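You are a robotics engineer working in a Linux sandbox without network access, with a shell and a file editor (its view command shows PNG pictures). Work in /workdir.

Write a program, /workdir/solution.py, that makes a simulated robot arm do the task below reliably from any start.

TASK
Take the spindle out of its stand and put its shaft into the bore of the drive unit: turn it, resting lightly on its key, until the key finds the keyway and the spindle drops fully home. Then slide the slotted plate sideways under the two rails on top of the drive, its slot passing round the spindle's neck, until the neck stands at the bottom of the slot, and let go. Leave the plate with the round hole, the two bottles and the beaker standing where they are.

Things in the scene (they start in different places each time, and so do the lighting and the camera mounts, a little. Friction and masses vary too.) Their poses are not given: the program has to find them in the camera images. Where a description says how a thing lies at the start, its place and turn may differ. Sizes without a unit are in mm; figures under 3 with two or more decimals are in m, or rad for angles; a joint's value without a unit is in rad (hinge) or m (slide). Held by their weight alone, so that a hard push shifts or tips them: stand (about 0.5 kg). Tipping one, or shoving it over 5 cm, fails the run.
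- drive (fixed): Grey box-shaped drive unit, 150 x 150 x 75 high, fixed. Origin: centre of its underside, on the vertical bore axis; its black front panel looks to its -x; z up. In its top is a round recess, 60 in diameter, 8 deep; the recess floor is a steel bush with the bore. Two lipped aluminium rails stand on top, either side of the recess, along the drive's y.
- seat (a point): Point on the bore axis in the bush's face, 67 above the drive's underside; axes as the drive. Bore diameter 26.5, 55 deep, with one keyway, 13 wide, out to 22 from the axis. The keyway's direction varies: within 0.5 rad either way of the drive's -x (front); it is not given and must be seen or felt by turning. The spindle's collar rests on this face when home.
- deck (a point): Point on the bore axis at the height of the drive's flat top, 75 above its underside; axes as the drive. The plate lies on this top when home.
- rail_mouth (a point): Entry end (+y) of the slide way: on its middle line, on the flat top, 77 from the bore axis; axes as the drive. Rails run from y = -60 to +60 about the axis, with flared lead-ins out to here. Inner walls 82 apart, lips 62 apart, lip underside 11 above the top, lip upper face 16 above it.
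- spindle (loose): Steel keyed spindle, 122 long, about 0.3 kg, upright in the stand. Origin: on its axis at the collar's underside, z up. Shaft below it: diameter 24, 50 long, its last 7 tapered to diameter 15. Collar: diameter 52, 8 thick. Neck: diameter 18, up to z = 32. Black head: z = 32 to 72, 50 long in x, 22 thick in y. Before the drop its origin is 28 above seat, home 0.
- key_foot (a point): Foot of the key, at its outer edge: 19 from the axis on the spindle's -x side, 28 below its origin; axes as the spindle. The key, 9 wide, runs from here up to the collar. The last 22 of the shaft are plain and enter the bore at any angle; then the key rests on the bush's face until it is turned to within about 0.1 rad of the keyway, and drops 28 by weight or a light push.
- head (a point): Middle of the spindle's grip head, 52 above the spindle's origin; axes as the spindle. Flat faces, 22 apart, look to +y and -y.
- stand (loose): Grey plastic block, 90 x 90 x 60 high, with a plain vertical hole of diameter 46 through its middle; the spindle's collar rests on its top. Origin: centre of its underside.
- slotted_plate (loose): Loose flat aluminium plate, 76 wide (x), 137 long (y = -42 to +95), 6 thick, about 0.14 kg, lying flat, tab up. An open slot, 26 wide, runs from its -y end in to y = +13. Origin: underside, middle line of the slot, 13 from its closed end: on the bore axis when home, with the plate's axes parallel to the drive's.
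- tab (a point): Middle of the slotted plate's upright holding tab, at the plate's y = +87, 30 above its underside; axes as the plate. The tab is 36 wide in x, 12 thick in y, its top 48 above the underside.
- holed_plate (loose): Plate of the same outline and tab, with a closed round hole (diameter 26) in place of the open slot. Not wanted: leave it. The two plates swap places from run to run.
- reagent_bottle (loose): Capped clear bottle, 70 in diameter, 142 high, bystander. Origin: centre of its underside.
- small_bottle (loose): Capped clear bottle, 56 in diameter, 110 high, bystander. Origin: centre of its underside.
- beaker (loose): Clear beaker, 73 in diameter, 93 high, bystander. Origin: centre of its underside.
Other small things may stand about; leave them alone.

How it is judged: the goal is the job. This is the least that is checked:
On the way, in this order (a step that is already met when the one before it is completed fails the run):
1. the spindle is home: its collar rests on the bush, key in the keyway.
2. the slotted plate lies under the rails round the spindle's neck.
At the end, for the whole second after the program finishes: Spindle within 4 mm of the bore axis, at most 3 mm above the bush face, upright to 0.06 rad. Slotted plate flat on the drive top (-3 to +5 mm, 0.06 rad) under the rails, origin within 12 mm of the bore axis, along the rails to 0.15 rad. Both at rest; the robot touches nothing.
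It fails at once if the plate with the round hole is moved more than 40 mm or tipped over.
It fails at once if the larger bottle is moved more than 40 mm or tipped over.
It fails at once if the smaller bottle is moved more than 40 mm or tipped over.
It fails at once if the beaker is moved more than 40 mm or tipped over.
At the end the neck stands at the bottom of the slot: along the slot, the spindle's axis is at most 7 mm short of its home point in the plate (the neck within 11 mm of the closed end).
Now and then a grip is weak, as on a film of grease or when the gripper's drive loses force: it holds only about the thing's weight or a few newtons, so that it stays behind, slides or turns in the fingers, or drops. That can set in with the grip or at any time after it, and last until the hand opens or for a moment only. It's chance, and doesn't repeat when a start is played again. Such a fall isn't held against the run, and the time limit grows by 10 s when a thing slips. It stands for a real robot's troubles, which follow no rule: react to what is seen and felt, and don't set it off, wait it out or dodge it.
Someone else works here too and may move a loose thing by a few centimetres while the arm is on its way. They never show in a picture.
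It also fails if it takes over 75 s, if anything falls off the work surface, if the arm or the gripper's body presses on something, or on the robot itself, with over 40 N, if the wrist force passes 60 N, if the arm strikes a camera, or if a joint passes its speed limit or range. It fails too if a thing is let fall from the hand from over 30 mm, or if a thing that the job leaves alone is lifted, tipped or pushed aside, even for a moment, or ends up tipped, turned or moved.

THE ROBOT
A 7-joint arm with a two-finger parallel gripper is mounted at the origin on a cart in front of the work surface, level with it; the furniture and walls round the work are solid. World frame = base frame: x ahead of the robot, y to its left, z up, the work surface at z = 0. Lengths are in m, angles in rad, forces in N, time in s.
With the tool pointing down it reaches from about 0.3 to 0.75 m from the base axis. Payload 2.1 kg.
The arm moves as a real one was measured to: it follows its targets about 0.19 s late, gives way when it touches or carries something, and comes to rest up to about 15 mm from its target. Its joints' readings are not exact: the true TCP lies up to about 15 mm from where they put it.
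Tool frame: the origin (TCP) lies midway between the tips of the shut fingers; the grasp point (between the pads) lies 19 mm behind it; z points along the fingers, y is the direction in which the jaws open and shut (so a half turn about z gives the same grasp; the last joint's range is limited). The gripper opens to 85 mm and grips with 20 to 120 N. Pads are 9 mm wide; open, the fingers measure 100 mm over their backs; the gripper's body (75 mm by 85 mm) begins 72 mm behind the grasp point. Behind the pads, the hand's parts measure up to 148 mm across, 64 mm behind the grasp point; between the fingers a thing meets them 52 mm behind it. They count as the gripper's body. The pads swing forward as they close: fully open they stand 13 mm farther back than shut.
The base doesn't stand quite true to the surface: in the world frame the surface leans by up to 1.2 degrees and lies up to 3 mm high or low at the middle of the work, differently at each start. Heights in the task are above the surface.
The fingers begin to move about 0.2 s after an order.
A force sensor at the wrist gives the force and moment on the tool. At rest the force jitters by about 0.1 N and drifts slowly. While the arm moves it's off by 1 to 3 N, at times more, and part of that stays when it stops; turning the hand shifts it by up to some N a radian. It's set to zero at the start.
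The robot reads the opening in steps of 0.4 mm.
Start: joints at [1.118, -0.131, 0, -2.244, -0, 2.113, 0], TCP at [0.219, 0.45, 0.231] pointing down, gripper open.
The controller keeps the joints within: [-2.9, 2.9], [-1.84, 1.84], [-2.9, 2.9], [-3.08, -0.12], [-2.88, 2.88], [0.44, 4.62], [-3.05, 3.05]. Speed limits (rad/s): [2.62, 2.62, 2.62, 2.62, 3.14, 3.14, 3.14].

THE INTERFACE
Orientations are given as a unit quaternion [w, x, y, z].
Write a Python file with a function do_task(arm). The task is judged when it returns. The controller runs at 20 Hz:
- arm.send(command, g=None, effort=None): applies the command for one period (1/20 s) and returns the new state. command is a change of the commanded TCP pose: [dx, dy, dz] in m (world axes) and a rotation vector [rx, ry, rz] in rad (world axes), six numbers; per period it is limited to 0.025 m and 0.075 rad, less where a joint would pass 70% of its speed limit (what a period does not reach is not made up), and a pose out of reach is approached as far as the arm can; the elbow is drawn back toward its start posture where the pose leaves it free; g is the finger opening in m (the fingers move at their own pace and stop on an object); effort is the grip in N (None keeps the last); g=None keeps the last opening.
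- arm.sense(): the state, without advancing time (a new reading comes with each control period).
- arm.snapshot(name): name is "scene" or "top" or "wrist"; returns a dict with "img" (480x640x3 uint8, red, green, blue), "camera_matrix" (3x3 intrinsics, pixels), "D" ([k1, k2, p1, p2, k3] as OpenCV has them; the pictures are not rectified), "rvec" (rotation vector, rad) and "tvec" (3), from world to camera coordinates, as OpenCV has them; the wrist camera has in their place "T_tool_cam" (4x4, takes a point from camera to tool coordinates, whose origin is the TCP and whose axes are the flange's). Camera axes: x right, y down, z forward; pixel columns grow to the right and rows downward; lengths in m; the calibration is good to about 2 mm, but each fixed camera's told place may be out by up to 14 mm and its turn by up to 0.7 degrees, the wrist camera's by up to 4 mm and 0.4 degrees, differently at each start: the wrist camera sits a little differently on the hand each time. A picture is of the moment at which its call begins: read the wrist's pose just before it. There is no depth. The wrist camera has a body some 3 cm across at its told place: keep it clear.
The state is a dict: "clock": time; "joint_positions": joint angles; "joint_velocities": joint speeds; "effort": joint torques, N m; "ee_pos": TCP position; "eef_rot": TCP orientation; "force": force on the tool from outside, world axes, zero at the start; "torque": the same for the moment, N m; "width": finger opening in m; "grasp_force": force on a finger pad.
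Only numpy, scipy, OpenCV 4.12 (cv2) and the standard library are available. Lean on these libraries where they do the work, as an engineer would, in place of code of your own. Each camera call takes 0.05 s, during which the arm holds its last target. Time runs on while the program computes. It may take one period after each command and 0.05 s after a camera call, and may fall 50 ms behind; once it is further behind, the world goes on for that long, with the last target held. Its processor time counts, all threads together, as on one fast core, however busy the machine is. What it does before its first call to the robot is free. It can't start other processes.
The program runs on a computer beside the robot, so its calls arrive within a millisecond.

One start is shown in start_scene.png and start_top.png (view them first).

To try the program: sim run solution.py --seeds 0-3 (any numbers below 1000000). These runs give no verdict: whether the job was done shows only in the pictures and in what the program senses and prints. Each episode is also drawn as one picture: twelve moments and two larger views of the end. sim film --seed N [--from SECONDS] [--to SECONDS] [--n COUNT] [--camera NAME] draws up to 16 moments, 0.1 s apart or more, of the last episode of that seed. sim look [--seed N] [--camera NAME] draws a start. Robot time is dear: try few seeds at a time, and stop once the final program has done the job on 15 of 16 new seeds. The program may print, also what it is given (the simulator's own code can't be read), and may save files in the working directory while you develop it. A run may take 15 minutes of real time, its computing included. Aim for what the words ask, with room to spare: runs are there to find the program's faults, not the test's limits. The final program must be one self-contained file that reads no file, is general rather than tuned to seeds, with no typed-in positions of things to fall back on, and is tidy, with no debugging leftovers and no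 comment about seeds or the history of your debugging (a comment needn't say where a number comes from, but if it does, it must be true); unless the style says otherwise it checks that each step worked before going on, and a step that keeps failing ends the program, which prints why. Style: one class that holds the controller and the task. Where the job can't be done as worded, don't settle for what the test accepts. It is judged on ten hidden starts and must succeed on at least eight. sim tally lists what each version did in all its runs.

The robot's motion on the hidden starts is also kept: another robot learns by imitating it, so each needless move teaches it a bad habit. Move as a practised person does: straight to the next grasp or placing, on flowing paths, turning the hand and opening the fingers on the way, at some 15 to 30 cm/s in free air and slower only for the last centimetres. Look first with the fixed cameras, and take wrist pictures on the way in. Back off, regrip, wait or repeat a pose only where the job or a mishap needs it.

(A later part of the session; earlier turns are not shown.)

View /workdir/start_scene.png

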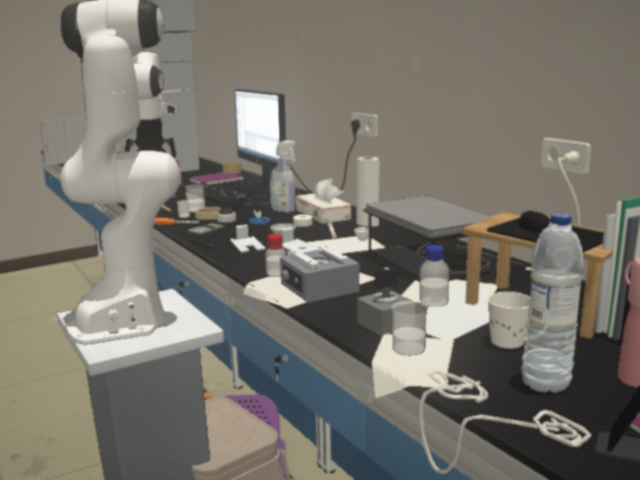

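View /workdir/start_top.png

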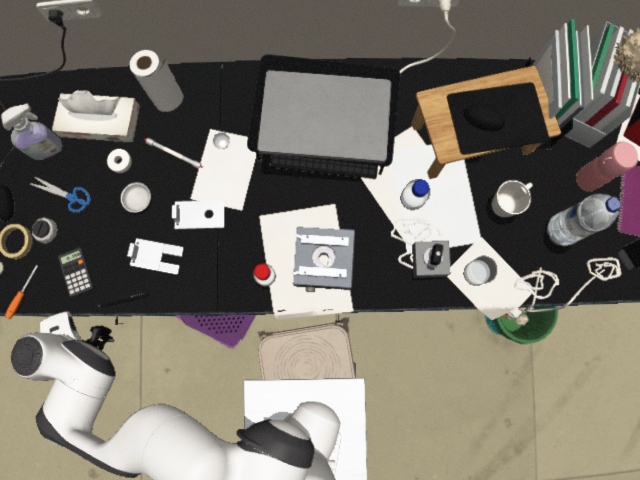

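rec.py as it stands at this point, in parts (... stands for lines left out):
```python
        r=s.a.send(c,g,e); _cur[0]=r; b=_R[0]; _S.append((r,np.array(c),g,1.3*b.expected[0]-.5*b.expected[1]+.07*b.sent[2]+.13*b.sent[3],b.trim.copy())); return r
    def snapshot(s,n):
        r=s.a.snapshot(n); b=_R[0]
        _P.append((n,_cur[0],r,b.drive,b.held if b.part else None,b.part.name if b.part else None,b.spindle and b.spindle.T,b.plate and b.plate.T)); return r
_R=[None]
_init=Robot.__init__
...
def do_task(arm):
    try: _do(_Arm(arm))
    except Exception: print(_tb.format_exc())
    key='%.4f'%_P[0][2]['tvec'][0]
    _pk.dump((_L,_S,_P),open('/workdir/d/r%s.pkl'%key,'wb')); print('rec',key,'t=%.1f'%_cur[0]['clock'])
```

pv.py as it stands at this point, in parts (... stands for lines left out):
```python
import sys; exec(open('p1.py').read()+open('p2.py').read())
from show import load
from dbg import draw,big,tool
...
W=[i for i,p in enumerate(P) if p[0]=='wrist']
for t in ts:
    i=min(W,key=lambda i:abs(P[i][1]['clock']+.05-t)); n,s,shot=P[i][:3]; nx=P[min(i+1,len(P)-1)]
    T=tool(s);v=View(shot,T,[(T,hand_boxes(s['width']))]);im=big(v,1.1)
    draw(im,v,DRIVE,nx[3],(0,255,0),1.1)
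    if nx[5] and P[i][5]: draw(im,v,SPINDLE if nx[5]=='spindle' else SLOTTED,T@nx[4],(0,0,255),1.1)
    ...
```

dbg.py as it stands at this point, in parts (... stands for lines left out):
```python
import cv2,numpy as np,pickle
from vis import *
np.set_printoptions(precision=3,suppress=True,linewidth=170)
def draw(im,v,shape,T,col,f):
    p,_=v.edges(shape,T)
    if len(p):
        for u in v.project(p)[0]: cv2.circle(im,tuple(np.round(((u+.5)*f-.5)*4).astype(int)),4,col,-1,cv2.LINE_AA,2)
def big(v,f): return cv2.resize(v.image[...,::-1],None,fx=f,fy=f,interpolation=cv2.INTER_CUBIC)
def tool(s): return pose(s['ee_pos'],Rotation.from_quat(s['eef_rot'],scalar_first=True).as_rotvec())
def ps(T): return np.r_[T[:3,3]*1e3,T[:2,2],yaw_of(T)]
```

```bash
cd /workdir; cat > main.py <<'E'
"""Fit the keyed spindle into the drive, then lock it with the slotted plate.

Things are found by matching edge models: roughly in the top picture, then exactly in wrist pictures taken on the way.
Motion is a sum of overlapping smooth sub-movements, so a new sighting bends the path without stopping the arm.
"""
from dataclasses import dataclass

import cv2
import numpy as np
from scipy.ndimage import gaussian_filter1d
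from scipy.spatial.transform import Rotation

cv2.setNumThreads(1)

MM = 1e-3
UP = np.array([0.0, 0.0, 1.0])
PERIOD, LAG = 0.05, 0.19
SPEED, TURN_SPEED = 0.30, 1.35
WRIST_RANGE = 3.0  # yaw of the hand either side of the arm's heading
GRIP, FIRM_GRIP = 70.0, 120.0
TRIES = 4

# Feedback on the tool pose: three numbers for the position, three for the turn.
TRIM_LIMIT = np.repeat([0.015, 0.05], 3)
TRIM_RATE = np.repeat([2.2, 3.0], 3)
TRIM_SHARE = np.repeat([0.25, 0.5], 3)
TOUCH = np.array([2.5, 2.5, 2.5, 0.7, 0.7, 0.2])  # force and moment that mean contact

BENCH, BENCH_REACH = np.array([0.54, 0.0]), np.array([0.21, 0.48])  # middle and half size of the surface in reach
SEAT, DECK, RAIL_TOP, STAND_TOP = 0.067, 0.075, 0.091, 0.060  # heights above the surface
KEY_HEIGHT, SHAFT_LENGTH = 0.028, 0.050
KEYWAY_ANGLES = np.linspace(-0.6, 0.6, 61)
PLATE_TIP, PLATE_MIDDLE, PLATE_TAB = np.array([(0, -0.042, 0), (0, 0.0265, 0), (0, 0.087, 0)])

# How far a fitted pose may stray from the expected one: shifts and turns in the thing's own axes.
LEVEL_SLACK = (0.02, 0.02, 1e-4, 1e-4, 1e-4, 0.2)
LYING_SLACK = (0.02, 0.02, 0.005, 0.004, 0.004, 0.2)
FIXED_SLACK = (0.003, 0.003, 0.0005, 0.001, 0.001, 0.002)
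HELD_SLACK = (0.01, 0.01, 0.003, 0.003, 0.005, 0.02)
FREE_SLACK = (0.02, 0.02, 0.02, 0.05, 0.05, 0.2)
EDGE_FLOOR = 12.0  # colour step below which an edge counts for little


# ---------------------------------------------------------------- poses (4x4) and timing

def pose(position=(0, 0, 0), rotvec=(0, 0, 0)):
    T = np.eye(4)
    T[:3, :3] = cv2.Rodrigues(np.array(rotvec, float))[0]
    T[:3, 3] = position
    return T


def turned(angle, position=(0, 0, 0)):
    return pose(position, (0, 0, angle))


def raised(height):
    return pose((0, 0, height))


inv, norm = np.linalg.inv, np.linalg.norm
DOWN = pose(rotvec=(np.pi, 0, 0))


def apply(T, points):
    return np.asarray(points) @ T[:3, :3].T + T[:3, 3]


def yaw_of(T):
    return np.arctan2(T[1, 0], T[0, 0])


def heading(T):
    return np.arctan2(T[1, 3], T[0, 3])


def wrap(angle):
    return (angle + np.pi) % (2 * np.pi) - np.pi


def minus(A, B):
    """Shift and turn (six numbers, world axes) that take pose B to pose A."""
    return np.r_[A[:3, 3] - B[:3, 3], Rotation.from_matrix(A[:3, :3] @ B[:3, :3].T).as_rotvec()]


def plus(T, step):
    moved = pose(T[:3, 3] + step[:3], step[3:])
    moved[:3, :3] = moved[:3, :3] @ T[:3, :3]
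    return moved


def coordinates(T, yaw_near):
    """A tool pose as x, y, z, two lean angles and a yaw that lies within half a turn of yaw_near."""
    axis = np.cross(-UP, T[:3, 2])
    lean = axis * np.arccos(np.clip(-T[2, 2], -1, 1)) / max(norm(axis), 1e-9)
    return np.r_[T[:3, 3], lean[:2], yaw_near + wrap(yaw_of(pose(rotvec=-lean) @ T) - yaw_near)]


def reachable(T, yaw_near):
    """The coordinates of a tool pose, with the yaw kept within the wrist's range."""
    c = coordinates(T, yaw_near)
    return np.r_[c[:5], np.clip(c[5], heading(T) - WRIST_RANGE, heading(T) + WRIST_RANGE)]


def tool_pose(c):
    return pose(c[:3], (c[3], c[4], 0)) @ turned(c[5]) @ DOWN


def progress(t, duration):
    """0 to 1: speeds up and slows down along half cosines, and cruises between them."""
    ramp = min(0.6, duration / 2)

    def run(u):
        u = np.maximum(u, 0)
        return np.where(u < ramp, (u - ramp / np.pi * np.sin(np.pi * u / ramp)) / 2, u - ramp / 2)

    return np.clip((run(t) - run(t - duration + ramp)) / (duration - ramp), 0, 1)


def time_for(change):
    """A comfortable duration for a change of the tool's coordinates."""
    cruise = max(norm(change[:3]) / SPEED, norm(change[3:]) / TURN_SPEED)
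    return max(0.3, cruise + 0.6 if cruise > 0.6 else 2 * np.sqrt(0.6 * cruise))


def vertical(height):
    return np.r_[0, 0, height, 0, 0, 0]


# ---------------------------------------------------------------- models (sizes in mm)
# An edge sample is a row: point, tangent, and the normals of the two faces that meet there.

def line(a, b, face=UP, other=None, step=4.0):
    a, b = np.array(a, float), np.array(b, float)
    n = max(2, round(norm(b - a) / step))
    points = a + np.outer((np.arange(n) + 0.5) / n, b - a)
    rest = np.r_[(b - a) / norm(b - a), face, face if other is None else other]
    return np.c_[points * MM, np.tile(rest, (n, 1))]


def outline(corners, z, step=4.0, underside=False):
    """Upper (or lower) rim of an upright prism; corners run anticlockwise."""
    rows = []
    for a, b in zip(corners, corners[1:] + corners[:1]):
        side = np.array([b[1] - a[1], a[0] - b[0], 0.0])
        rows.append(line((*a, z), (*b, z), side / norm(side) if underside else UP, step=step))
    return np.vstack(rows)


def rectangle(x0, x1, y0, y1):
    return [(x0, y0), (x1, y0), (x1, y1), (x0, y1)]


def circle(x, y, z, radius, n, span=np.pi):
    a = ((np.arange(n) + 0.5) / n * 2 - 1) * span
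    c, s, o = np.cos(a), np.sin(a), np.zeros(n)
    return np.c_[np.c_[x + radius * c, y + radius * s, z + o] * MM, -s, c, o, np.tile(np.r_[UP, UP], (n, 1))]


def box_edges(low, high, step):
    """The twelve edges of a box."""
    rows, ends, axes = [], np.array([low, high], float), np.eye(3)
    for k in range(3):
        i, j = (k + 1) % 3, (k + 2) % 3
        for u, v in np.ndindex(2, 2):
            a, b = ends.copy()
            a[i] = b[i] = ends[u, i]
            a[j] = b[j] = ends[v, j]
            rows.append(line(a, b, (2 * u - 1) * axes[i], (2 * v - 1) * axes[j], step))
    return np.vstack(rows)


def blocked(eye, points, boxes):
    """Which points are hidden from the eye by one of the axis-parallel boxes."""
    t = (boxes[:, :, None, :] - eye) / (points - eye + 1e-12)
    enter, leave = t.min(1).max(-1), t.max(1).min(-1)
    return ((enter < leave) & (enter < 0.99) & (leave > 0)).any(0)


def lattice(boxes, step):
    """Points that fill the boxes."""
    grids = [np.meshgrid(*[np.linspace(a, b, int(np.ceil((b - a) / step)) + 1) for a, b in box.T]) for box in boxes]
    return np.vstack([np.stack(grid, -1).reshape(-1, 3) for grid in grids])


class Shape:
    """Edges of a thing: sharp ones, ones that show only as silhouette, and the boxes that hide them."""

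    def __init__(self, sharp, boxes=(), silhouette=()):
        self.edges = np.vstack([*sharp, *silhouette])
        self.sharp = np.arange(len(self.edges)) < sum(map(len, sharp))
        self.boxes = np.reshape(boxes, (-1, 2, 3)) * MM

    def visible(self, T, eye):
        """World points and tangents of the edges that face the eye when the thing is at T."""
        eye = apply(inv(T), eye)
        points, tangents, face, other = np.split(self.edges, 4, axis=1)
        a, b = ((eye - points) * face).sum(1) > 0, ((eye - points) * other).sum(1) > 0
        keep = np.where(self.sharp, a | b, a ^ b) & ~blocked(eye, points, self.boxes)
        return apply(T, points[keep]), tangents[keep] @ T[:3, :3].T


def plate_shape(corners, mark):
    screws = [circle(x, 87, 6.5, 3.8, 8) for x in (-26, 26)]
    tab = box_edges((-17.6, 81.4, 6), (17.6, 92.6, 47.6), 8)
    return Shape([outline(corners, 6), outline(corners, 0, 8, underside=True), mark, *screws, tab],
                 [(-17, 82, 6), (17, 92, 47)])


def finger_edges(side):
    """Pad and tip of a fully open finger; z runs back from the TCP."""
    runs = [((-4.5, 43, 19.3), (-4.5, 43, 61.3), 3), ((4.5, 42, 18.3), (4.5, 42, 61.3), 3),
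            ((-4.5, 42, 18.3), (4.5, 42, 18.3), 1.5), ((-4.5, 43, 61.3), (4.5, 43, 61.3), 1.5),
            ((-4.5, 42, 19.3), (-4.5, 48, 19.3), 1.5), ((-4.5, 48, 20.3), (-4.5, 48, 28.3), 1.5)]
    return np.vstack([line(np.multiply(a, (1, side, 1)), np.multiply(b, (1, side, 1)), step=s) for a, b, s in runs])


def hand_boxes(width):
    """The fingers and their links as boxes in the tool frame."""
    w, back = width / 2 / MM, 13 * (width / 0.085) ** 2
    half = [[(-6, w, -60), (6, w + 8, 1 - back)], [(-8, w, -70), (8, w + 16, -22 - back)],
            [(-12, w, -110), (12, w + 16, -50)], [(-12, w, -110), (12, w + 34, -59)],
            [(-12, w, -110), (12, min(w + 48, 74), -72)], [(-12, w, -110), (12, 74, -83)]]
    return np.array(half + [[(a[0], -b[1], a[2]), (b[0], -a[1], b[2])] for a, b in half]) * MM


PALM = np.array([[(-38, -43, -100), (38, 43, -91)]]) * MM
FINGERS = Shape([finger_edges(1), finger_edges(-1)])
DRIVE = Shape(
    [outline(rectangle(-75, 75, -75, 75), 75, 5), circle(0, 0, 75, 30, 36), circle(0, 0, 67, 13.25, 16, 2.1),
     outline(rectangle(31, 51, -60, 60), 91, 5), outline(rectangle(-51, -31, -60, 60), 91, 5),
     outline([(43, 62), (48.3, 61), (53.3, 75), (48, 76.8)], 86, 3),
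     outline([(-43, 62), (-48, 76.8), (-53.3, 75), (-48.3, 61)], 86, 3),
     *[circle(x, y, 92, 3.6, 8) for x in (-46, 46) for y in (-45, 45)],
     *[line((x, y, 0), (x, y, 75), (0, np.sign(y), 0), step=8) for x in (-75, 75) for y in (-75, 75)]],
    [[(31, -60, 86), (51, 60, 90.5)], [(-51, -60, 86), (-31, 60, 90.5)]])
KEYWAY = np.vstack([line((-12, 6.5, 67), (-22, 6.5, 67), step=1), line((-12, -6.5, 67), (-22, -6.5, 67), step=1),
                    line((-22, -6, 67), (-22, 6, 67), step=2)])
SPINDLE = Shape([circle(0, 0, 8, 26, 48), circle(0, 0, 72.5, 5, 16)],
                [[(-24, -10.5, 32), (24, 10.5, 71.5)], [(-8, -8, 8), (8, 8, 32)]],
                [box_edges((-24.2, -10.2, 33), (24.2, 10.2, 71), 3)])
STAND = Shape([outline(rectangle(-45, 45, -45, 45), 60)], [(-25, -11, 92), (25, 11, 132)])
SLOTTED = plate_shape([(-38, -42), (-13, -42), (-13, 13), (13, 13), (13, -42), (38, -42), (38, 95), (-38, 95)],
                      line((-38, 13, 6), (38, 13, 6), step=8))
HOLED = plate_shape(rectangle(-38, 38, -42, 95), circle(0, 0, 6, 13, 20))
SPINDLE_SOLID = np.array([[(-12, -12, -50), (12, 12, 0)], [(-26, -26, 0), (26, 26, 8)]]) * MM
PLATE_SOLID = np.array([[(-38, -42, 0), (38, 95, 6)]]) * MM


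@dataclass
class Part:
    """A thing to be handled: its models, its handle (thickness, height of the top) and where it last lay."""
    name: str
    shape: Shape
    solid: np.ndarray
    thickness: float
    top: float
    T: np.ndarray


@dataclass
class Obstacle:
    """An upright block with a rounded rectangle for its footprint."""
    T: np.ndarray
    half: tuple
    radius: float
    height: float

    def distance(self, points):
        return norm(np.maximum(np.abs(apply(inv(self.T), points)[..., :2]) - self.half, 0), axis=-1) - self.radius

    def depth(self, points):
        """How far the points lie below the top."""
        return self.T[2, 3] + self.height - points[..., 2]


def clearance(points, obstacles):
    """The smallest sideways gap between the points and the obstacles that reach up to them."""
    return min(np.where(o.depth(points) > -0.003, o.distance(points), 1.0).min() for o in obstacles)


# ---------------------------------------------------------------- pictures

class View:
    """One picture with its camera's pose, and the solids (pose, boxes) that block part of it."""

    def __init__(self, shot, tool=None, blockers=()):
        self.K, self.D = shot["camera_matrix"], shot["D"]
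        self.to_camera = pose(shot["tvec"], shot["rvec"]) if tool is None else inv(tool @ shot["T_tool_cam"])
        self.eye = inv(self.to_camera)[:3, 3]
        self.blockers = list(blockers)
        self.image = cv2.GaussianBlur(shot["img"].astype(np.float32), (5, 5), 0.7)

    def project(self, points):
        """Pixels of world points, and their derivatives by the points."""
        pixels, jac = cv2.projectPoints(apply(self.to_camera, points), np.zeros(3), np.zeros(3), self.K, self.D)
        return pixels[:, 0], jac[:, 3:6].reshape(-1, 2, 3) @ self.to_camera[:3, :3]

    def clear(self, points):
        """Which world points are inside the picture and not blocked."""
        local = apply(self.to_camera, points)
        pixels = (local @ self.K.T)[:, :2] / np.maximum(local[:, 2:], 1e-6)
        keep = (np.abs(pixels - (320, 240)) < (326, 240)).all(1)
        for T, boxes in self.blockers:
            keep &= ~blocked(apply(inv(T), self.eye), apply(inv(T), points), boxes)
        return keep

    def edges(self, shape, T):
        points, tangents = shape.visible(T, self.eye)
        keep = self.clear(points)
        return points[keep], tangents[keep]

    def coverage(self, shape, T):
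        """The share of a thing's edges that is in view."""
        return self.clear(shape.visible(T, self.eye)[0]).mean()

    def contrast(self, points, tangents, offsets):
        """Edge strength across each sample at the given pixel offsets, and the offset's derivative by the point."""
        pixels, jac = self.project(points)
        along = np.einsum("nij,nj->ni", jac, tangents)
        along /= norm(along, axis=1, keepdims=True) + 1e-9
        across = along[:, ::-1] * (1, -1)
        grid = pixels[:, None] + np.r_[offsets[0] - 1, offsets, offsets[-1] + 1][None, :, None] * across[:, None]
        profile = sum(cv2.remap(self.image, (grid + k * along[:, None]).astype(np.float32), None, cv2.INTER_LINEAR,
                                borderMode=cv2.BORDER_REPLICATE) for k in (-1.5, 0, 1.5)) / 3
        return norm(profile[:, 2:] - profile[:, :-2], axis=2), np.einsum("ni,nij->nj", across, jac)

    def edge_quality(self, points, tangents):
        """0 to 1 for each sample: how clearly an edge of the picture lies on it and runs its way."""
        across = self.contrast(points, tangents, [0.0])[0][:, 0]
        along = self.contrast(points, np.cross(tangents, points - self.eye), [0.0])[0][:, 0]
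        return across ** 2 / (across ** 2 + 9 * along ** 2 + (0.7 * EDGE_FLOOR) ** 2)

    def agreement(self, shape, T):
        points, tangents = self.edges(shape, T)
        return self.edge_quality(points, tangents).mean() if len(points) >= 20 else 0.0

    def plan(self, corner, size, cell):
        """The picture mapped on to a level plane: columns run along x and rows along y from the corner."""
        to_ray = self.to_camera[:3] @ np.c_[(cell, 0, 0, 0), (0, cell, 0, 0), (*corner, 1)]
        maps = cv2.initUndistortRectifyMap(self.K, self.D, inv(to_ray), np.eye(3), tuple(size), cv2.CV_32FC1)
        return cv2.remap(self.image, *maps, cv2.INTER_LINEAR, borderMode=cv2.BORDER_REPLICATE)

    def search(self, shape, guess, reach, turns, cell, count=1):
        """Matches (score, pose) of edge directions over level shifts of +-reach and turns of a guess, best first."""
        level = apply(guess, shape.edges[:, :3])[:, 2].mean()

        def flatten(points):
            return (self.eye + (points - self.eye) * (level - self.eye[2]) / (points[:, 2:] - self.eye[2]))[:, :2]

        poses = [plus(guess, np.r_[0, 0, 0, 0, 0, turn]) for turn in turns]
        edges = [shape.visible(T, self.eye) if np.max(reach) > 0.06 else self.edges(shape, T) for T in poses]
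        flats = [flatten(points) for points, _ in edges]
        if min(map(len, flats)) == 0:
            return [(0.0, guess)]
        low, high = np.vstack(flats).min(0) - cell, np.vstack(flats).max(0) + cell
        size = np.ceil((high - low) / cell).astype(int) + 1
        pad = np.round(np.broadcast_to(reach, 2) / cell).astype(int)
        plan = self.plan(np.r_[low - pad * cell, level], size + 2 * pad, cell)
        gx, gy = cv2.Sobel(plan, -1, 1, 0, scale=0.25), cv2.Sobel(plan, -1, 0, 1, scale=0.25)
        field = np.dstack([(gx * gx - gy * gy).sum(2), 2 * (gx * gy).sum(2)])  # doubled angle: polarity is ignored
        field /= norm(field, axis=2, keepdims=True) + EDGE_FLOOR ** 2
        found = []
        for T, (points, tangents), flat in zip(poses, edges, flats):
            run = flatten(points + MM * tangents) - flat
            angle = 2 * np.arctan2(run[:, 1], run[:, 0])
            column, row = np.round((flat - low) / cell).astype(int).T
            template = np.zeros((size[1], size[0], 2), np.float32)
            np.add.at(template, (row, column), -np.c_[np.cos(angle), np.sin(angle)] / len(angle))
            scores = cv2.matchTemplate(field, template, cv2.TM_CCORR)
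            for _ in range(count):
                _, score, _, at = cv2.minMaxLoc(scores)
                found.append((score, plus(T, np.r_[(at - pad) * cell, 0, 0, 0, 0])))
                cv2.circle(scores, at, round(0.02 / cell), -1, -1)
        return sorted(found, key=lambda match: -match[0])

    def search_heights(self, shape, guess, heights, reach, turns, cell):
        return best(self.search(shape, raised(h) @ guess, reach, turns, cell)[0] for h in heights)[1]

    def fit(self, shape, T, slack, prior=None, spreads=(6, 4, 3, 2, 1.5, 1)):
        """Pull the shape's edges from pose T on to the picture's. Returns the share that matches, and the pose."""
        prior = T if prior is None else prior
        points, tangents = self.edges(shape, T)
        if len(points) < 20:
            return 0.0, T
        points, tangents = apply(inv(T), points), tangents @ T[:3, :3]
        stiffness = np.kron(np.eye(2), prior[:3, :3].T) / np.array(slack)[:, None]
        offsets, rows = np.arange(-9.0, 10.0), np.arange(len(points))
        for spread in spreads:
            world = apply(T, points)
            strength, shift = self.contrast(world, tangents @ T[:3, :3].T, offsets)
            left, middle, right = strength[:, :-2], strength[:, 1:-1], strength[:, 2:]
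            peaks = (middle >= left) & (middle > right) & (middle > 0.5 * EDGE_FLOOR)
            merit = peaks * middle / (middle + 2 * EDGE_FLOOR) / (1 + (offsets[1:-1] / spread) ** 2) ** 2
            k = merit.argmax(1)
            a, b, c = left[rows, k], middle[rows, k], right[rows, k]
            miss = offsets[k + 1] + np.clip(0.5 * (c - a) / np.maximum(2 * b - a - c, 1e-6), -0.5, 0.5)
            weight = np.sqrt(merit[rows, k])
            A = np.c_[shift, np.cross(world - T[:3, 3], shift)] * weight[:, None]
            T = plus(T, np.linalg.lstsq(np.r_[A, stiffness], np.r_[miss * weight, stiffness @ minus(prior, T)])[0])
        return np.mean(peaks[rows, k] & (np.abs(miss) < 1.3)), T

    def candidates(self, shape, guess, reach, turns, cell, keep, slack=LEVEL_SLACK, spreads=(2, 1.5, 1, 1)):
        """Several distinct places where a thing may be, as (agreement, pose)."""
        places = []
        for _, T in self.search(shape, guess, reach, turns, cell, count=3):
            if len(places) == keep:
                break
            if all(norm(minus(T, other) * (1, 1, 1, 0, 0, 0.06)) > 0.025 for other in places):
                places.append(T)
        places = [self.fit(shape, T, slack, spreads=spreads)[1] for T in places]
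        return [(self.agreement(shape, T), T) for T in places]


def best(matches):
    return max(matches, key=lambda match: match[0])


def apart(A, B):
    """Whether two plate poses are too far apart to be one and the same thing."""
    return norm(apply(A, PLATE_MIDDLE) - apply(B, PLATE_MIDDLE)) > 0.07


# ---------------------------------------------------------------- controller and task

class Failure(Exception):
    """The job cannot go on."""


class Setback(Exception):
    """A step went wrong and is worth another try."""


class Robot:
    """Motion control, perception and the task."""

    def __init__(self, arm):
        self.arm, self.state = arm, arm.sense()
        self.clock = self.looked = self.state["clock"]
        self.time = 0.0  # runs only while commands are sent
        self.command = self.tool
        self.goal = coordinates(self.tool, heading(self.tool))
        self.moves = []  # the sub-movements on the way to the goal: (start, duration, change)
        self.sent = [self.goal] * 4  # the last planned poses, newest first
        self.expected = [self.goal] * 2  # where an arm with the usual lag would be, newest first
        self.trim = np.zeros(6)  # what the command needs beyond the planned pose
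        self.careful = False  # contact is expected
        self.opening, self.effort = self.state["width"], GRIP
        self.wrenches, self.tare = [np.zeros(6)], np.zeros(6)

        self.mount = np.eye(4)  # correction of the wrist camera's place, in the tool frame
        self.drive = self.stand = self.other_plate = self.spindle = self.plate = None
        self.bottles = []  # (pose in the drive's frame, radius, height)
        self.drive_seen = self.spindle_home = False
        self.keyway_votes = np.zeros(len(KEYWAY_ANGLES))
        self.part = None  # the thing in the hand,
        self.held = self.gripped = None  # and its pose in the tool frame: now, and when the grip was last sound
        self.slipped = False

    # ------------------------------------------------------------ motion

    @property
    def tool(self):
        return pose(self.state["ee_pos"], Rotation.from_quat(self.state["eef_rot"], scalar_first=True).as_rotvec())

    @property
    def remaining(self):
        """Time until the arm has followed all its sub-movements."""
        return max((start + duration + LAG - self.time for start, duration, _ in self.moves), default=0.0)

    def felt(self, frame=np.eye(4)):
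        """Force and moment since the last zeroing, in a frame's axes."""
        return (self.wrenches[-1] - self.tare).reshape(2, 3) @ frame[:3, :3]

    def zero_force(self):
        self.tare = np.mean(self.wrenches, axis=0)

    def add(self, change, duration=None, delay=0.0):
        self.moves.append((self.time + delay, duration or time_for(change), change))
        self.goal = self.goal + change

    def aim(self, T, duration=0.0):
        """Bend the running motion so that it ends at tool pose T."""
        change = reachable(T, self.goal[5]) - self.goal
        self.add(change, max(duration, time_for(change)))

    def shift(self, frame, change, turn=0.0):
        """Move the goal at once by a step along a frame's axes."""
        self.goal = self.goal + np.r_[frame[:3, :3] @ change, 0, 0, turn]

    def halt(self, axes=(0, 1, 2, 3, 4, 5)):
        """End the motion in the given coordinates where the arm is now."""
        mask = np.isin(range(6), axes)
        here = coordinates(self.tool, self.goal[5])
        self.goal = np.where(mask, here, self.goal)
        self.sent, self.expected = ([np.where(mask, here, c) for c in past] for past in (self.sent, self.expected))
        self.moves = [(start, duration, change * ~mask) for start, duration, change in self.moves if not mask.all()]

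    def step(self):
        """One control period: follow the plan and trim away the arm's sag and friction, but never against a contact."""
        for _ in range(min(10, round((self.state["clock"] - self.clock) / PERIOD))):
            now = 1.3 * self.expected[0] - 0.5 * self.expected[1] + 0.07 * self.sent[2] + 0.13 * self.sent[3]
            self.sent, self.expected = self.sent[:1] + self.sent[:3], [now, self.expected[0]]
        self.clock = self.state["clock"]
        self.time += PERIOD
        self.moves = [move for move in self.moves if move[0] + move[1] + LAG > self.time]
        self.sent[0] = self.goal - sum((1 - progress(self.time - start, span)) * c for start, span, c in self.moves)

        error = np.clip(minus(tool_pose(self.expected[0]), self.tool), -TRIM_LIMIT, TRIM_LIMIT)
        slow = np.ones(6)  # errors of fast level motion say nothing about the place where it ends
        slow[:2] = 1 / (1 + (norm((self.expected[0] - self.expected[1])[:2]) / (0.11 * PERIOD)) ** 4)
        free = ~(self.careful & (np.abs(self.felt()).ravel() > TOUCH))
        self.trim += free * PERIOD * (TRIM_RATE * slow * error - 2.0 * (1 - slow) * self.trim)
        self.trim = np.clip(self.trim, -TRIM_LIMIT, TRIM_LIMIT)

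        change = minus(plus(tool_pose(self.sent[0]), self.trim + TRIM_SHARE * error), self.command)
        change[:3] /= max(1, norm(change[:3]) / 0.02)
        change[3:] /= max(1, norm(change[3:]) / 0.074)
        self.command = plus(self.command, change)
        self.state = self.arm.send(change, self.opening, self.effort)
        self.wrenches = self.wrenches[-3:] + [np.r_[self.state["force"], self.state["torque"]]]

    def advance(self):
        """A step, with a check that nothing was hit or lost."""
        self.step()
        if norm(self.felt()[0]) > 20:
            self.halt()
            raise Setback("the hand met too much force")
        if self.part and self.state["width"] < self.part.thickness - 0.006:
            name, self.part = self.part.name, None
            self.brake()
            raise Setback(f"the {name} has slid out of the fingers")

    def brake(self):
        """Drop the plan and come smoothly to rest."""
        speed = (self.expected[0] - self.expected[1]) / PERIOD
        self.goal, self.moves = self.sent[0], []
        for _ in range(4):
            speed = 0.5 * speed
            self.goal = self.goal + PERIOD * speed
            self.step()

    def run(self, early=0.0):
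        while self.remaining > early:
            self.advance()

    def obstacles(self):
        found = [Obstacle(self.drive, (0.075, 0.075), 0, DECK), Obstacle(self.drive, (0.053, 0.077), 0, RAIL_TOP),
                 Obstacle(self.stand, (0, 0), 0.064, STAND_TOP),
                 Obstacle(self.other_plate @ pose(PLATE_MIDDLE), (0.038, 0.069), 0, 0.006),
                 Obstacle(self.other_plate @ pose(PLATE_TAB), (0.018, 0.006), 0, 0.048), *self.bottle_obstacles()]
        if self.spindle_home:
            found.append(Obstacle(self.spindle.T, (0.025, 0.011), 0, self.spindle.top))
        return found

    def bottle_obstacles(self):
        return [Obstacle(self.drive @ T, (0, 0), r, h) for T, radius, height in self.bottles
                for r, h in ((radius, height - 0.02), (0.02, height))]

    def travel(self, T):
        """Plan one flowing move to tool pose T: up, across and down, overlapped as far as the obstacles allow."""
        start, end = self.goal, reachable(T, heading(T))
        across = (end - start) * (1, 1, 0, 1, 1, 1)
        duration = time_for(across)
        body = lattice(hand_boxes(self.state["width"]), 0.03)
        if self.part:
            body = np.r_[body, apply(self.held, lattice(self.part.solid, 0.02))]
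        times = np.linspace(0, duration, 30)
        swept = np.array([apply(tool_pose(start + u * across), body) for u in progress(times, duration)])
        under_way = np.minimum(*[np.abs(swept - swept[k]).max((1, 2)) for k in (0, -1)]) > 0.003
        times, swept = times[under_way], swept[under_way]
        depths = [np.where(o.distance(swept) < 0.018, o.depth(swept), -1.0).max(1) for o in self.obstacles()]
        if self.part:
            depths.append(self.drive[2, 3] - swept[..., 2].min(1))
        floor = start[2] + np.max(depths, axis=0) + 0.018

        height = max(start[2], end[2], *floor)
        rise, fall = vertical(height - start[2]), vertical(end[2] - height)
        up, down = time_for(rise), time_for(fall)
        if height == start[2] and (floor <= end[2]).all():
            down = max(down, 0.7 * duration)
        wait_across = next(d for d in np.arange(0, up + 0.1, PERIOD)
                           if (start[2] + rise[2] * progress(times + d, up) >= floor - 1e-6).all())
        earliest = max(duration + 0.25 - down, up - wait_across - 0.2 if height > start[2] else 0)
        wait_down = next(d for d in np.arange(earliest, earliest + duration + 0.1, PERIOD)
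                         if (height + fall[2] * progress(times - d, down) >= floor - 1e-6).all())
        self.add(rise, up)
        self.add(across, duration, wait_across)
        if fall.any():
            self.add(fall, down, wait_across + wait_down)

    # ------------------------------------------------------------ perception

    def calibrate(self):
        """Find where the wrist camera really sits from how it sees the open fingers."""
        view = View(self.arm.snapshot("wrist"), DOWN)
        guess = view.search_heights(FINGERS, np.eye(4), np.linspace(-0.0045, 0.0045, 4), 0.007, [0.0], 0.0005)
        share, T = view.fit(FINGERS, guess, (0.01, 0.01, 0.01, 1e-4, 1e-4, 0.004), spreads=(4, 3, 2, 1.5, 1))
        if share > 0.6:
            self.mount = DOWN @ inv(T) @ DOWN
        log("mount", self.mount, share)

    def survey(self):
        """Find everything in the picture from above."""
        top = View(self.arm.snapshot("top"))

        def candidates(shape, turns, keep):
            return top.candidates(shape, pose((*BENCH, 0)), BENCH_REACH, turns, 0.004, keep)

        score, self.drive = best(candidates(DRIVE, np.arange(-1.5, 1.55, 0.1), 2))
        if score < 0.5:
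            raise Failure("the drive is not in the top picture")

        stands = []
        for score, stand in candidates(STAND, np.arange(-0.8, 0.8, 0.13), 4):
            on_top = pose((*stand[:2, 3], STAND_TOP))
            (agreement, T), = top.candidates(SPINDLE, on_top, 0.012, np.arange(-1.5, 1.6, 0.15), 0.002, 1)
            stands.append((score + agreement, stand, T))
        score, self.stand, T = best(stands)
        if score < 1.05:
            raise Failure("the spindle and its stand are not in the top picture")
        self.spindle = Part("spindle", SPINDLE, SPINDLE_SOLID, 0.022, 0.072, T)

        slotted, holed = ([m for m in candidates(shape, np.arange(-np.pi, np.pi, 0.11), n) if apart(m[1], self.drive)]
                          for shape, n in ((SLOTTED, 12), (HOLED, 6)))
        pairs = [(a + b, A, B) for a, A in slotted for b, B in holed if apart(A, B)]
        if not pairs:
            raise Failure("the two plates are not in the top picture")
        _, T, self.other_plate = best(pairs)
        self.plate = Part("plate", SLOTTED, PLATE_SOLID, 0.012, 0.048, T)

        corner, cell = BENCH - BENCH_REACH, 0.002
        for channel, radius, height in ((0, 0.028, 0.110), (2, 0.035, 0.142)):  # the red cap and the blue cap
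            plan = top.plan(np.r_[corner, height - 0.004], np.round(2 * BENCH_REACH / cell).astype(int), cell)
            tint = cv2.blur(plan[..., channel] - np.delete(plan, channel, 2).max(2), (3, 3))
            count, _, stats, centres = cv2.connectedComponentsWithStats(np.uint8(tint > max(25, 0.5 * tint.max())))
            if count < 2:
                raise Failure("a bottle is not in the top picture")
            centre = corner + cell * centres[1 + stats[1:, cv2.CC_STAT_AREA].argmax()]
            self.bottles.append((inv(self.drive) @ pose((*centre, 0)), radius, height))

    def due(self, interval):
        """Whether the last wrist picture is that old."""
        return self.state["clock"] - self.looked > interval - 1e-3

    def wrist_view(self):
        self.state = self.arm.sense()
        self.looked, tool = self.state["clock"], self.tool
        blockers = [(tool, hand_boxes(self.state["width"])), (self.drive, DRIVE.boxes)]
        if self.spindle_home:
            blockers.append((self.spindle.T, SPINDLE.boxes))
        return View(self.arm.snapshot("wrist"), tool @ self.mount, blockers)

    def on_surface(self, T, height=0.0):
        """Pose T laid level with the drive, at a height above the surface."""
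        local = inv(self.drive) @ T
        return self.drive @ turned(yaw_of(local), (*local[:2, 3], height))

    def see_drive(self, view):
        """Refine the drive's pose from a wrist picture, and gather evidence for the keyway's direction."""
        coverage = view.coverage(DRIVE, self.drive)
        share, T = 0.0, self.drive
        if self.drive_seen and coverage > 0.08:
            share, T = view.fit(DRIVE, self.drive, FIXED_SLACK)
            if share < 0.8:
                guess = view.search(DRIVE, self.drive, 0.008, [0.0], 0.001)[0][1]
                share, T = best([(share, T), view.fit(DRIVE, guess, FIXED_SLACK)])
        if share < 0.8 and coverage > 0.45:
            guess = view.search_heights(DRIVE, self.drive, np.linspace(-0.018, 0.018, 5), 0.03, [0.0], 0.002)
            share, T = best([(share, T), view.fit(DRIVE, guess, FREE_SLACK)])
        log("drive", T, share, coverage)
        if share < 0.7:
            return
        offset, self.drive = pose(T[:3, 3] - self.drive[:3, 3]), T
        if not self.drive_seen:  # the top camera's error is much the same for everything
            self.drive_seen = True
            self.other_plate = self.on_surface(offset @ self.other_plate)
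            self.plate.T = self.on_surface(offset @ self.plate.T)
            if self.part is None:
                self.spindle.T = self.on_surface(offset @ self.spindle.T, STAND_TOP)
        if not self.spindle_home:
            turns = (T[:3, :3] @ Rotation.from_euler("z", KEYWAY_ANGLES).as_matrix()).transpose(0, 2, 1)
            points, tangents = (KEYWAY[:, :3] @ turns + T[:3, 3]).reshape(-1, 3), (KEYWAY[:, 3:6] @ turns).reshape(-1, 3)
            if view.clear(points).mean() > 0.9:
                self.keyway_votes += view.edge_quality(points, tangents).reshape(len(turns), -1).mean(1)

    def keyway_angle(self):
        return KEYWAY_ANGLES[gaussian_filter1d(self.keyway_votes, 2).argmax()] if self.keyway_votes.any() else 0.0

    def see_part(self, view, part, reach=0.05):
        """Refine the pose of a thing that lies free; it may have been moved since it was last seen."""
        if view.coverage(part.shape, part.T) < 0.4:
            return False
        share, T = view.fit(part.shape, part.T, LYING_SLACK)
        if share < 0.85:
            guess = view.search(part.shape, part.T, reach, np.arange(-0.4, 0.41, 0.08), 0.002)[0][1]
            share, T = best([(share, T), view.fit(part.shape, guess, LYING_SLACK)])
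        log(part.name, T, share)
        if share < 0.55:
            return False
        part.T = T
        return True

    def see_held(self, view):
        """Refine the pose of the thing in the hand, and notice if it has slid or turned there."""
        shape, tool = self.part.shape, self.tool
        share, T = view.fit(shape, tool @ self.held, HELD_SLACK, tool @ self.gripped)
        if share < 0.6:
            guess = view.search_heights(shape, tool @ self.held, np.arange(-0.032, 0.02, 0.008), 0.012, [0.0], 0.0015)
            share, T = best([(share, T), (lambda s, T: (s - 0.1, T))(*view.fit(shape, guess, FREE_SLACK))])
        log("held", inv(self.gripped) @ inv(tool) @ T, share, self.state["grasp_force"], self.state["width"] * 1e3)
        if share < 0.5:
            return
        self.held = inv(tool) @ T
        slip = minus(self.held, self.gripped)
        if norm(slip[:3]) > 0.005 or norm(slip[3:]) > 0.06:
            self.gripped, self.slipped, self.effort = self.held, True, FIRM_GRIP

    def look(self):
        """One wrist picture, for the thing in the hand and for the drive."""
        view = self.wrist_view()
        if self.part:
            self.see_held(view)
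            view.blockers.append((self.tool @ self.held, np.r_[self.part.solid, self.part.shape.boxes]))
        self.see_drive(view)

    def held_in(self, frame):
        return inv(frame) @ self.tool @ self.held

    def find_again(self, part):
        """Look for a thing that is not in the hand: where it lay, and failing that all round from higher up."""
        if self.see_part(self.wrist_view(), part):
            return
        self.opening = 0.085
        self.add(vertical(max(0.0, 0.23 - self.goal[2])))
        self.run()
        view = self.wrist_view()
        below = turned(yaw_of(part.T), (*self.tool[:2, 3], 0))
        if part is self.spindle:
            heights, turns = (STAND_TOP, SEAT + KEY_HEIGHT), np.arange(-1.5, 1.6, 0.12)
        else:
            heights, turns = (0.0, DECK, RAIL_TOP), np.arange(-np.pi, np.pi, 0.09)
        found = [match for height in heights for match in view.candidates(
            part.shape, self.on_surface(below, height), 0.19, turns, 0.003, 4, FREE_SLACK, (8, 6, 4, 3, 2, 1.5, 1))]
        if part is self.plate:
            found = [(score, T) for score, T in found if score > view.agreement(HOLED, T)]
        score, T = best(found + [(0.0, None)])
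        log("found", T, score)
        if score < 0.55:
            raise Failure(f"the {part.name} is not to be seen upright anywhere below the hand")
        part.T = T

    # ------------------------------------------------------------ picking up and carrying

    def pick(self, part, choose_grip):
        """Go to a thing, following it in the wrist pictures, and close the fingers on it.
        choose_grip() gives the tool's pose in the thing's frame and the opening to come with."""
        grip, opening = choose_grip()
        hover = part.top + 0.02 - grip[2, 3]

        def above():
            return part.T @ raised(hover) @ grip

        miss = minus(self.tool, part.T @ grip)
        if norm(miss[:2]) < 0.006 and miss[2] < hover:
            hover = max(miss[2], 0.0)
        self.careful = False
        self.travel(above())
        deadline = self.time + self.remaining + 2.5
        while True:
            self.advance()
            if self.remaining < 1.5:
                self.opening = opening
            miss = minus(above(), self.tool)
            close = norm(miss[:2]) < 0.012 and abs(miss[2]) < 0.045 and abs(miss[5]) < 0.2
            if norm(miss[:2]) < 0.12 and self.remaining < 1.5:
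                if self.due(0.15 if close else 0.4):
                    before = above()
                    if self.see_part(self.wrist_view(), part):
                        grip, opening = choose_grip()
                        self.aim(above(), 0.4)
                        if close and norm(minus(above(), before)[:2]) < 0.005:
                            break
            elif self.due(0.7) and norm((self.drive - self.tool)[:2, 3]) < 0.2 and self.remaining > 1.5:
                self.look()
                self.aim(above(), self.remaining - 0.6)
            if self.time > deadline:
                raise Setback(f"the {part.name} is not where it was")

        self.zero_force()
        self.opening = opening
        self.add(np.r_[-hover * part.T[:3, 2], 0, 0, 0], 0.9, max(0.0, self.remaining - LAG - 0.5))
        self.run(early=0.7)
        before = part.T @ grip
        if self.see_part(self.wrist_view(), part):
            if norm(minus(part.T @ grip, before)[:2]) > 0.007:
                self.halt()
                raise Setback(f"the {part.name} was moved")
            self.aim(part.T @ grip)
        self.run(early=0.2)
        self.close_on(part, grip)

    def close_on(self, part, grip):
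        self.opening, self.effort, self.careful = 0.0, GRIP, True
        widths = []
        while len(widths) < 7 or (np.ptp(widths[-2:]) > 0.0005 and len(widths) < 30):
            self.advance()
            widths.append(self.state["width"])
        if abs(widths[-1] - part.thickness) > 0.004:
            raise Setback(f"the fingers missed the {part.name}")
        log("griperr", inv(part.T @ grip) @ self.tool)
        error = minus(inv(self.tool) @ part.T @ grip, np.eye(4))
        self.held = self.gripped = plus(np.eye(4), error * (1, 0, 1, 0, 1, 0)) @ inv(grip)  # the jaws square it up
        self.part = part
        self.see_held(self.wrist_view())
        self.gripped, self.slipped, self.careful = self.held, False, False

    def let_go(self):
        part, self.part = self.part, None
        part.T = self.tool @ self.held
        self.opening = part.thickness + 0.024
        for _ in range(20):
            self.step()
            if self.state["width"] > part.thickness + 0.003:
                break
        self.careful = False

    def carry(self, target, tip, tolerance):
        """Bring the held thing towards target(), which is worked out afresh with each picture, until its tip (a point
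        of it) comes down over the right place. If it slips as it is lifted, put it back for a new grip."""
        part, start = self.part, self.tool
        self.careful = False
        self.travel(target() @ inv(self.held))
        deadline = self.time + self.remaining + 2.0
        lift_checked = False
        while self.time < deadline:
            self.advance()
            lifted = not lift_checked and self.tool[2, 3] > start[2, 3] + 0.006
            if lifted or (lift_checked or self.remaining < 1) and self.due(0.4):
                lift_checked = True
                self.look()
                if self.slipped and norm((self.tool @ self.held - part.T)[:2, 3]) < 0.015:
                    self.put_back()
                self.slipped = False
                self.aim(target() @ inv(self.held), self.remaining - LAG - 0.4)
            miss = apply(self.tool @ self.held, tip) - apply(target(), tip)
            if norm(miss[:2]) < tolerance and miss[2] < 0.015 and abs(minus(self.tool @ self.held, target())[5]) < 0.06:
                self.zero_force()
                self.careful = True
                return
        raise Setback(f"the {part.name} does not line up with the drive")

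    def put_back(self):
        part = self.part
        self.brake()
        self.look()
        self.aim(part.T @ inv(self.held), 0.6)
        self.careful = True
        self.run()
        self.let_go()
        raise Setback(f"the {part.name} slipped in the fingers")

    @staticmethod
    def give(force):
        """The step by which to yield to a force that is more than a light touch."""
        return 0.0003 * np.sign(force) * np.maximum(np.abs(force) - 2, 0)

    # ------------------------------------------------------------ the spindle

    def fit_spindle(self):
        spindle = self.spindle

        def over_bore():
            return self.drive @ turned(self.keyway_angle(), (0, 0, SEAT + SHAFT_LENGTH + 0.012))

        if self.part is None:
            place = (inv(self.drive) @ spindle.T)[:3, 3]
            in_bore = norm(place[:2]) < 0.006
            if not in_bore or place[2] > SEAT + 0.004:
                self.pick(spindle, lambda: (raised(0.033) @ DOWN, 0.05))
            if not in_bore:
                self.stand = spindle.T @ raised(-STAND_TOP)
        if self.part:
            place = self.held_in(self.drive)[:3, 3]
            if norm(place[:2]) > 0.006 or place[2] > SEAT + 0.04:
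                self.carry(over_bore, -SHAFT_LENGTH * UP, 0.0035)
            log("keyway", self.keyway_angle(), self.keyway_votes[::3])
            self.insert()
            self.let_go()
        self.spindle_home = True

    def insert(self):
        """Lower the shaft into the bore until the collar is seated. If the key comes to rest on the bush, turn it
        under a light load: a little either way, then over the keyway's range, then on round to the other side."""
        seen, first = self.keyway_angle(), -np.sign(self.goal[5] - heading(self.tool) + 1e-6)
        sweep = [seen + 0.18, seen - 0.18, 0.6 * first, -0.6 * first, (np.pi + 0.6) * first]
        angle = yaw_of(self.held_in(self.drive))
        heights, turning, stalled = [], False, 0
        self.careful = True
        while stalled < 20 and len(heights) < 450:
            force, _ = self.felt(self.drive)
            height = self.held_in(self.drive)[2, 3] - SEAT
            heights.append(height)
            resting = len(heights) > 4 and (force[2] > 2.5 and np.ptp(heights[-3:]) < 0.0012 or self.slipped)
            if resting and height < 0.004:
                self.halt((2,))
                self.look()
                if self.held_in(self.drive)[2, 3] - SEAT < 0.004:
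                    return
            on_key = abs(height - KEY_HEIGHT) < 0.006
            if turning and (not on_key or height < turning - 0.003):
                turning, angle = False, yaw_of(self.held_in(self.drive))
                self.halt((5,))
            elif resting and on_key and not turning:
                turning = height
            turn = 0.0
            if turning:
                if abs(sweep[0] - angle) < 1e-6:
                    sweep.pop(0)
                if not sweep:
                    raise Failure("the key does not find the keyway")
                turn = np.clip(sweep[0] - angle, -0.45 * PERIOD, 0.45 * PERIOD)
                angle += turn
            stalled = stalled + 1 if resting and not turning else 0
            load = 3.0 if turning else 8.0
            speed = np.clip(1.5 * (1 - force[2] / load), -1, 1) * (0.015 if turning else 0.05 if height > 0.015 else 0.03)
            self.shift(self.drive, np.r_[self.give(force[:2]), -PERIOD * speed], turn)
            self.advance()
            log("ins", self.held_in(self.drive), *self.felt(self.drive), turning)
            self.slipped = False
            if self.due(0.5):
                self.look()
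        self.halt()
        self.aim(raised(SHAFT_LENGTH + 0.012 - height) @ self.tool)
        self.run()
        raise Setback("the shaft does not go into the bore")

    # ------------------------------------------------------------ the plate

    def choose_way(self):
        """The plate's turn at home: 0 to go in by the flared mouth, or pi from the far end if a bottle bars that."""
        lane = lattice(np.array([[(-0.038, 0.075, DECK), (0.038, 0.208, DECK)]]), 0.005)
        for turn in (0.0, np.pi):
            if clearance(apply(self.drive @ turned(turn), lane), self.bottle_obstacles()) > 0.004:
                return turn
        raise Failure("bottles stand before both ends of the rails")

    def choose_hand_turn(self, home):
        """Which way round to take the tab. Unturned, the camera sees more of the rails; the wrist's range may forbid it."""
        def cost(turn):
            stations = [T @ turned(turn, PLATE_TAB) for T in (self.plate.T, home @ pose((0, 0.11, 0)), home)]
            wrist = np.array([wrap(yaw_of(T) - heading(T)) for T in stations])
            yaws = np.r_[self.goal[5], wrist + [heading(T) for T in stations]]
            strain = np.maximum(np.abs(wrist) - (WRIST_RANGE - 0.1), 0)
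            return np.abs(np.diff(yaws)) @ (0.5, 1, 10) + strain @ (15, 60, 60) + turn

        return min((0.0, np.pi), key=cost)

    def choose_tab_grip(self, turn):
        """The deepest, most open grip on the tab that leaves the hand some room."""
        options = []
        for height, opening, aside in ((0.016, 0.036, 0), (0.023, 0.032, 0), (0.030, 0.028, 0),
                                       (0.030, 0.026, 0.008), (0.030, 0.026, -0.008)):
            grip = turned(turn, PLATE_TAB + (aside, 0, height)) @ DOWN
            hand = apply(self.plate.T @ grip, lattice(np.r_[hand_boxes(opening), PALM], 0.015))
            options.append((clearance(hand, self.obstacles()), grip, opening))
            if options[-1][0] > 0.008:
                break
        return best(options)[1:]

    def fit_plate(self):
        plate, way = self.plate, self.choose_way()

        def home():
            return self.drive @ turned(way, (0, 0, DECK))

        def at_mouth():  # slightly nose down, the tip over the strip of deck in front of the rails
            return home() @ pose((0, 0.068, 0.010), (0.012, 0, 0)) @ pose(-PLATE_TIP)

        def under_rails(T):
            x, y, z = (inv(home()) @ T)[:3, 3]
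            return abs(x) < 0.008 and y < 0.1 and abs(z) < 0.007

        if self.part is None:
            turn = self.choose_hand_turn(home())
            log("grip", turn, way)
            self.pick(plate, lambda: self.choose_tab_grip(turn))
        if not under_rails(self.tool @ self.held):
            self.carry(at_mouth, PLATE_TIP, 0.004)
            self.touch_down(home)
        self.slide(home)
        self.let_go()
        self.add(vertical(0.06))
        self.run(early=0.1)
        view = self.wrist_view()
        self.see_drive(view)
        seen = self.see_part(view, plate)
        log("final", inv(home()) @ plate.T, seen)
        if not (seen and under_rails(plate.T) and (inv(home()) @ plate.T)[1, 3] < 0.003):
            raise Setback("the plate is not home")
        self.run()

    def touch_down(self, home):
        """Lower the plate until its tip touches the deck."""
        for _ in range(50):
            self.shift(home(), -0.025 * PERIOD * UP)
            self.advance()
            force, moment = self.felt(home())
            height = apply(self.held_in(home()), PLATE_TIP)[2]
            log("land", self.held_in(home()) @ pose(PLATE_TIP), force, moment)
            touched = moment[0] < -0.2 or force[2] > 3.5
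            if height < -0.003 or touched and height < 0.004:
                self.halt((2,))
                return
            if force[2] > 6:
                break
            if self.due(0.5):
                self.look()
        self.halt()
        raise Setback("the plate does not come down on the deck")

    def slide(self, home):
        """Push the plate along the rails until the bottom of its slot meets the neck."""
        self.careful = True
        for _ in range(TRIES):
            track = []
            while len(track) < 120:
                force, moment = self.felt(home())
                y = self.held_in(home())[1, 3]
                track.append(y)
                if len(track) > 8 and np.ptp(track[-4:]) < 0.001 and force[1] > (3 if y < 0 else 7):
                    break
                speed = min(0.02 * len(track), 0.05 if y > 0.102 else 0.1 if y > 0.035 else 0.04)
                self.shift(home(), self.give(force) * (1, 0, 1) - (0, PERIOD * speed, 0))
                self.advance()
                log("slide", self.held_in(home()), force, moment)
                if self.due(0.6):
                    self.look()
            self.halt((0, 1))
            self.look()
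            if self.held_in(home())[1, 3] < 0.001:
                return
            # Caught on a corner: the moment about the vertical tells which one. Back off and step away from it.
            corner = np.sign(moment[2] - (PLATE_TAB - PLATE_TIP)[1] * force[0])
            back = (-0.0025 * corner, 0.006, 0.001 if force[2] > 2.5 else -0.001)
            log("jam", corner)
            self.add(np.r_[home()[:3, :3] @ back, 0, 0, 0], 0.4)
            self.run()
        raise Failure("the plate jams on its way in")

    # ------------------------------------------------------------ the job

    def attempt(self, job, part):
        """Do a job, taking it up again from wherever a setback has left the thing."""
        for tries_left in reversed(range(TRIES + 1)):
            try:
                return job()
            except Setback as reason:
                if not tries_left:
                    raise Failure(f"{reason}, after {TRIES + 1} tries") from None
                print(f"Trying again: {reason}.")
            self.careful = False
            if self.part is None:
                self.opening = part.thickness + 0.028
                while self.state["width"] < part.thickness + 0.012 and not self.due(3.0):
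                    self.step()
                self.zero_force()
                self.find_again(part)

    def work(self):
        self.calibrate()
        self.survey()
        self.attempt(self.fit_spindle, self.spindle)
        self.attempt(self.fit_plate, self.plate)


def do_task(arm):
    try:
        Robot(arm).work()
        print("Done: the spindle is home and the plate is round its neck.")
    except (Failure, Setback) as reason:
        print(f"Stopped: {reason}.")
E
cat > mk.sh <<'E'
cat main.py rec.py > dev.py; grep -v '^ *log(' main.py > solution.py
E
sed -i "s/key='%.4f'%_P\[0\]\[2\]\['tvec'\]\[0\]/key='%.4f'%_P[1][2]['tvec'][0]/; s/b.spindle and b.spindle.T,b.plate and b.plate.T/b.spindle and b.spindle.T,b.plate and b.plate.T,b.mount/" rec.py
sed -i "s/exec(open('p1.py').read()+open('p2.py').read())/from main import */; s/v=View(shot,T,/v=View(shot,T@P[-1][8],/" pv.py
sed -i 's/from vis import/from main import/; s/v.image\[...,::-1\]/v.image.astype("u1")[...,::-1]/' dbg.py
sh mk.sh; sim run dev.py --seeds 2,4,5,6 | grep -v drawn; python3 ends.py 2 4 5 6
```

View /workdir/d/e.png

```text
seed 2: ran (26.22 s, 0.57 s of it while the program computed)
  peaks (forces smoothed over 0.04 s; joint_speed as a share of its limit): {'wrist_N': 12.42, 'joint_speed': 0.43}; upsets: ['slotted_plate was moved 19 mm at 14.1 s']
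  printed:
    Done: the spindle is home and the plate is round its neck.
    rec -0.0198 t=24.9
seed 4: ran (29.95 s, 0.65 s of it while the program computed)
  peaks (forces smoothed over 0.04 s; joint_speed as a share of its limit): {'wrist_N': 10.0, 'joint_speed': 0.43}
  printed:
    Done: the spindle is home and the plate is round its neck.
    rec -0.0266 t=28.6
seed 5: ran (32.38 s, 0.53 s of it while the program computed)
  peaks (forces smoothed over 0.04 s; joint_speed as a share of its limit): {'wrist_N': 11.03, 'joint_speed': 0.43}
  printed:
    Trying again: the hand met too much force.
    Done: the spindle is home and the plate is round its neck.
    rec -0.0302 t=31.1
seed 6: ran (22.37 s, 0.62 s of it while the program computed)
  peaks (forces smoothed over 0.04 s; joint_speed as a share of its limit): {'wrist_N': 6.08, 'joint_speed': 0.54}
  printed:
    Done: the spindle is home and the plate is round its neck.
    rec -0.0654 t=21.1
4 run
```

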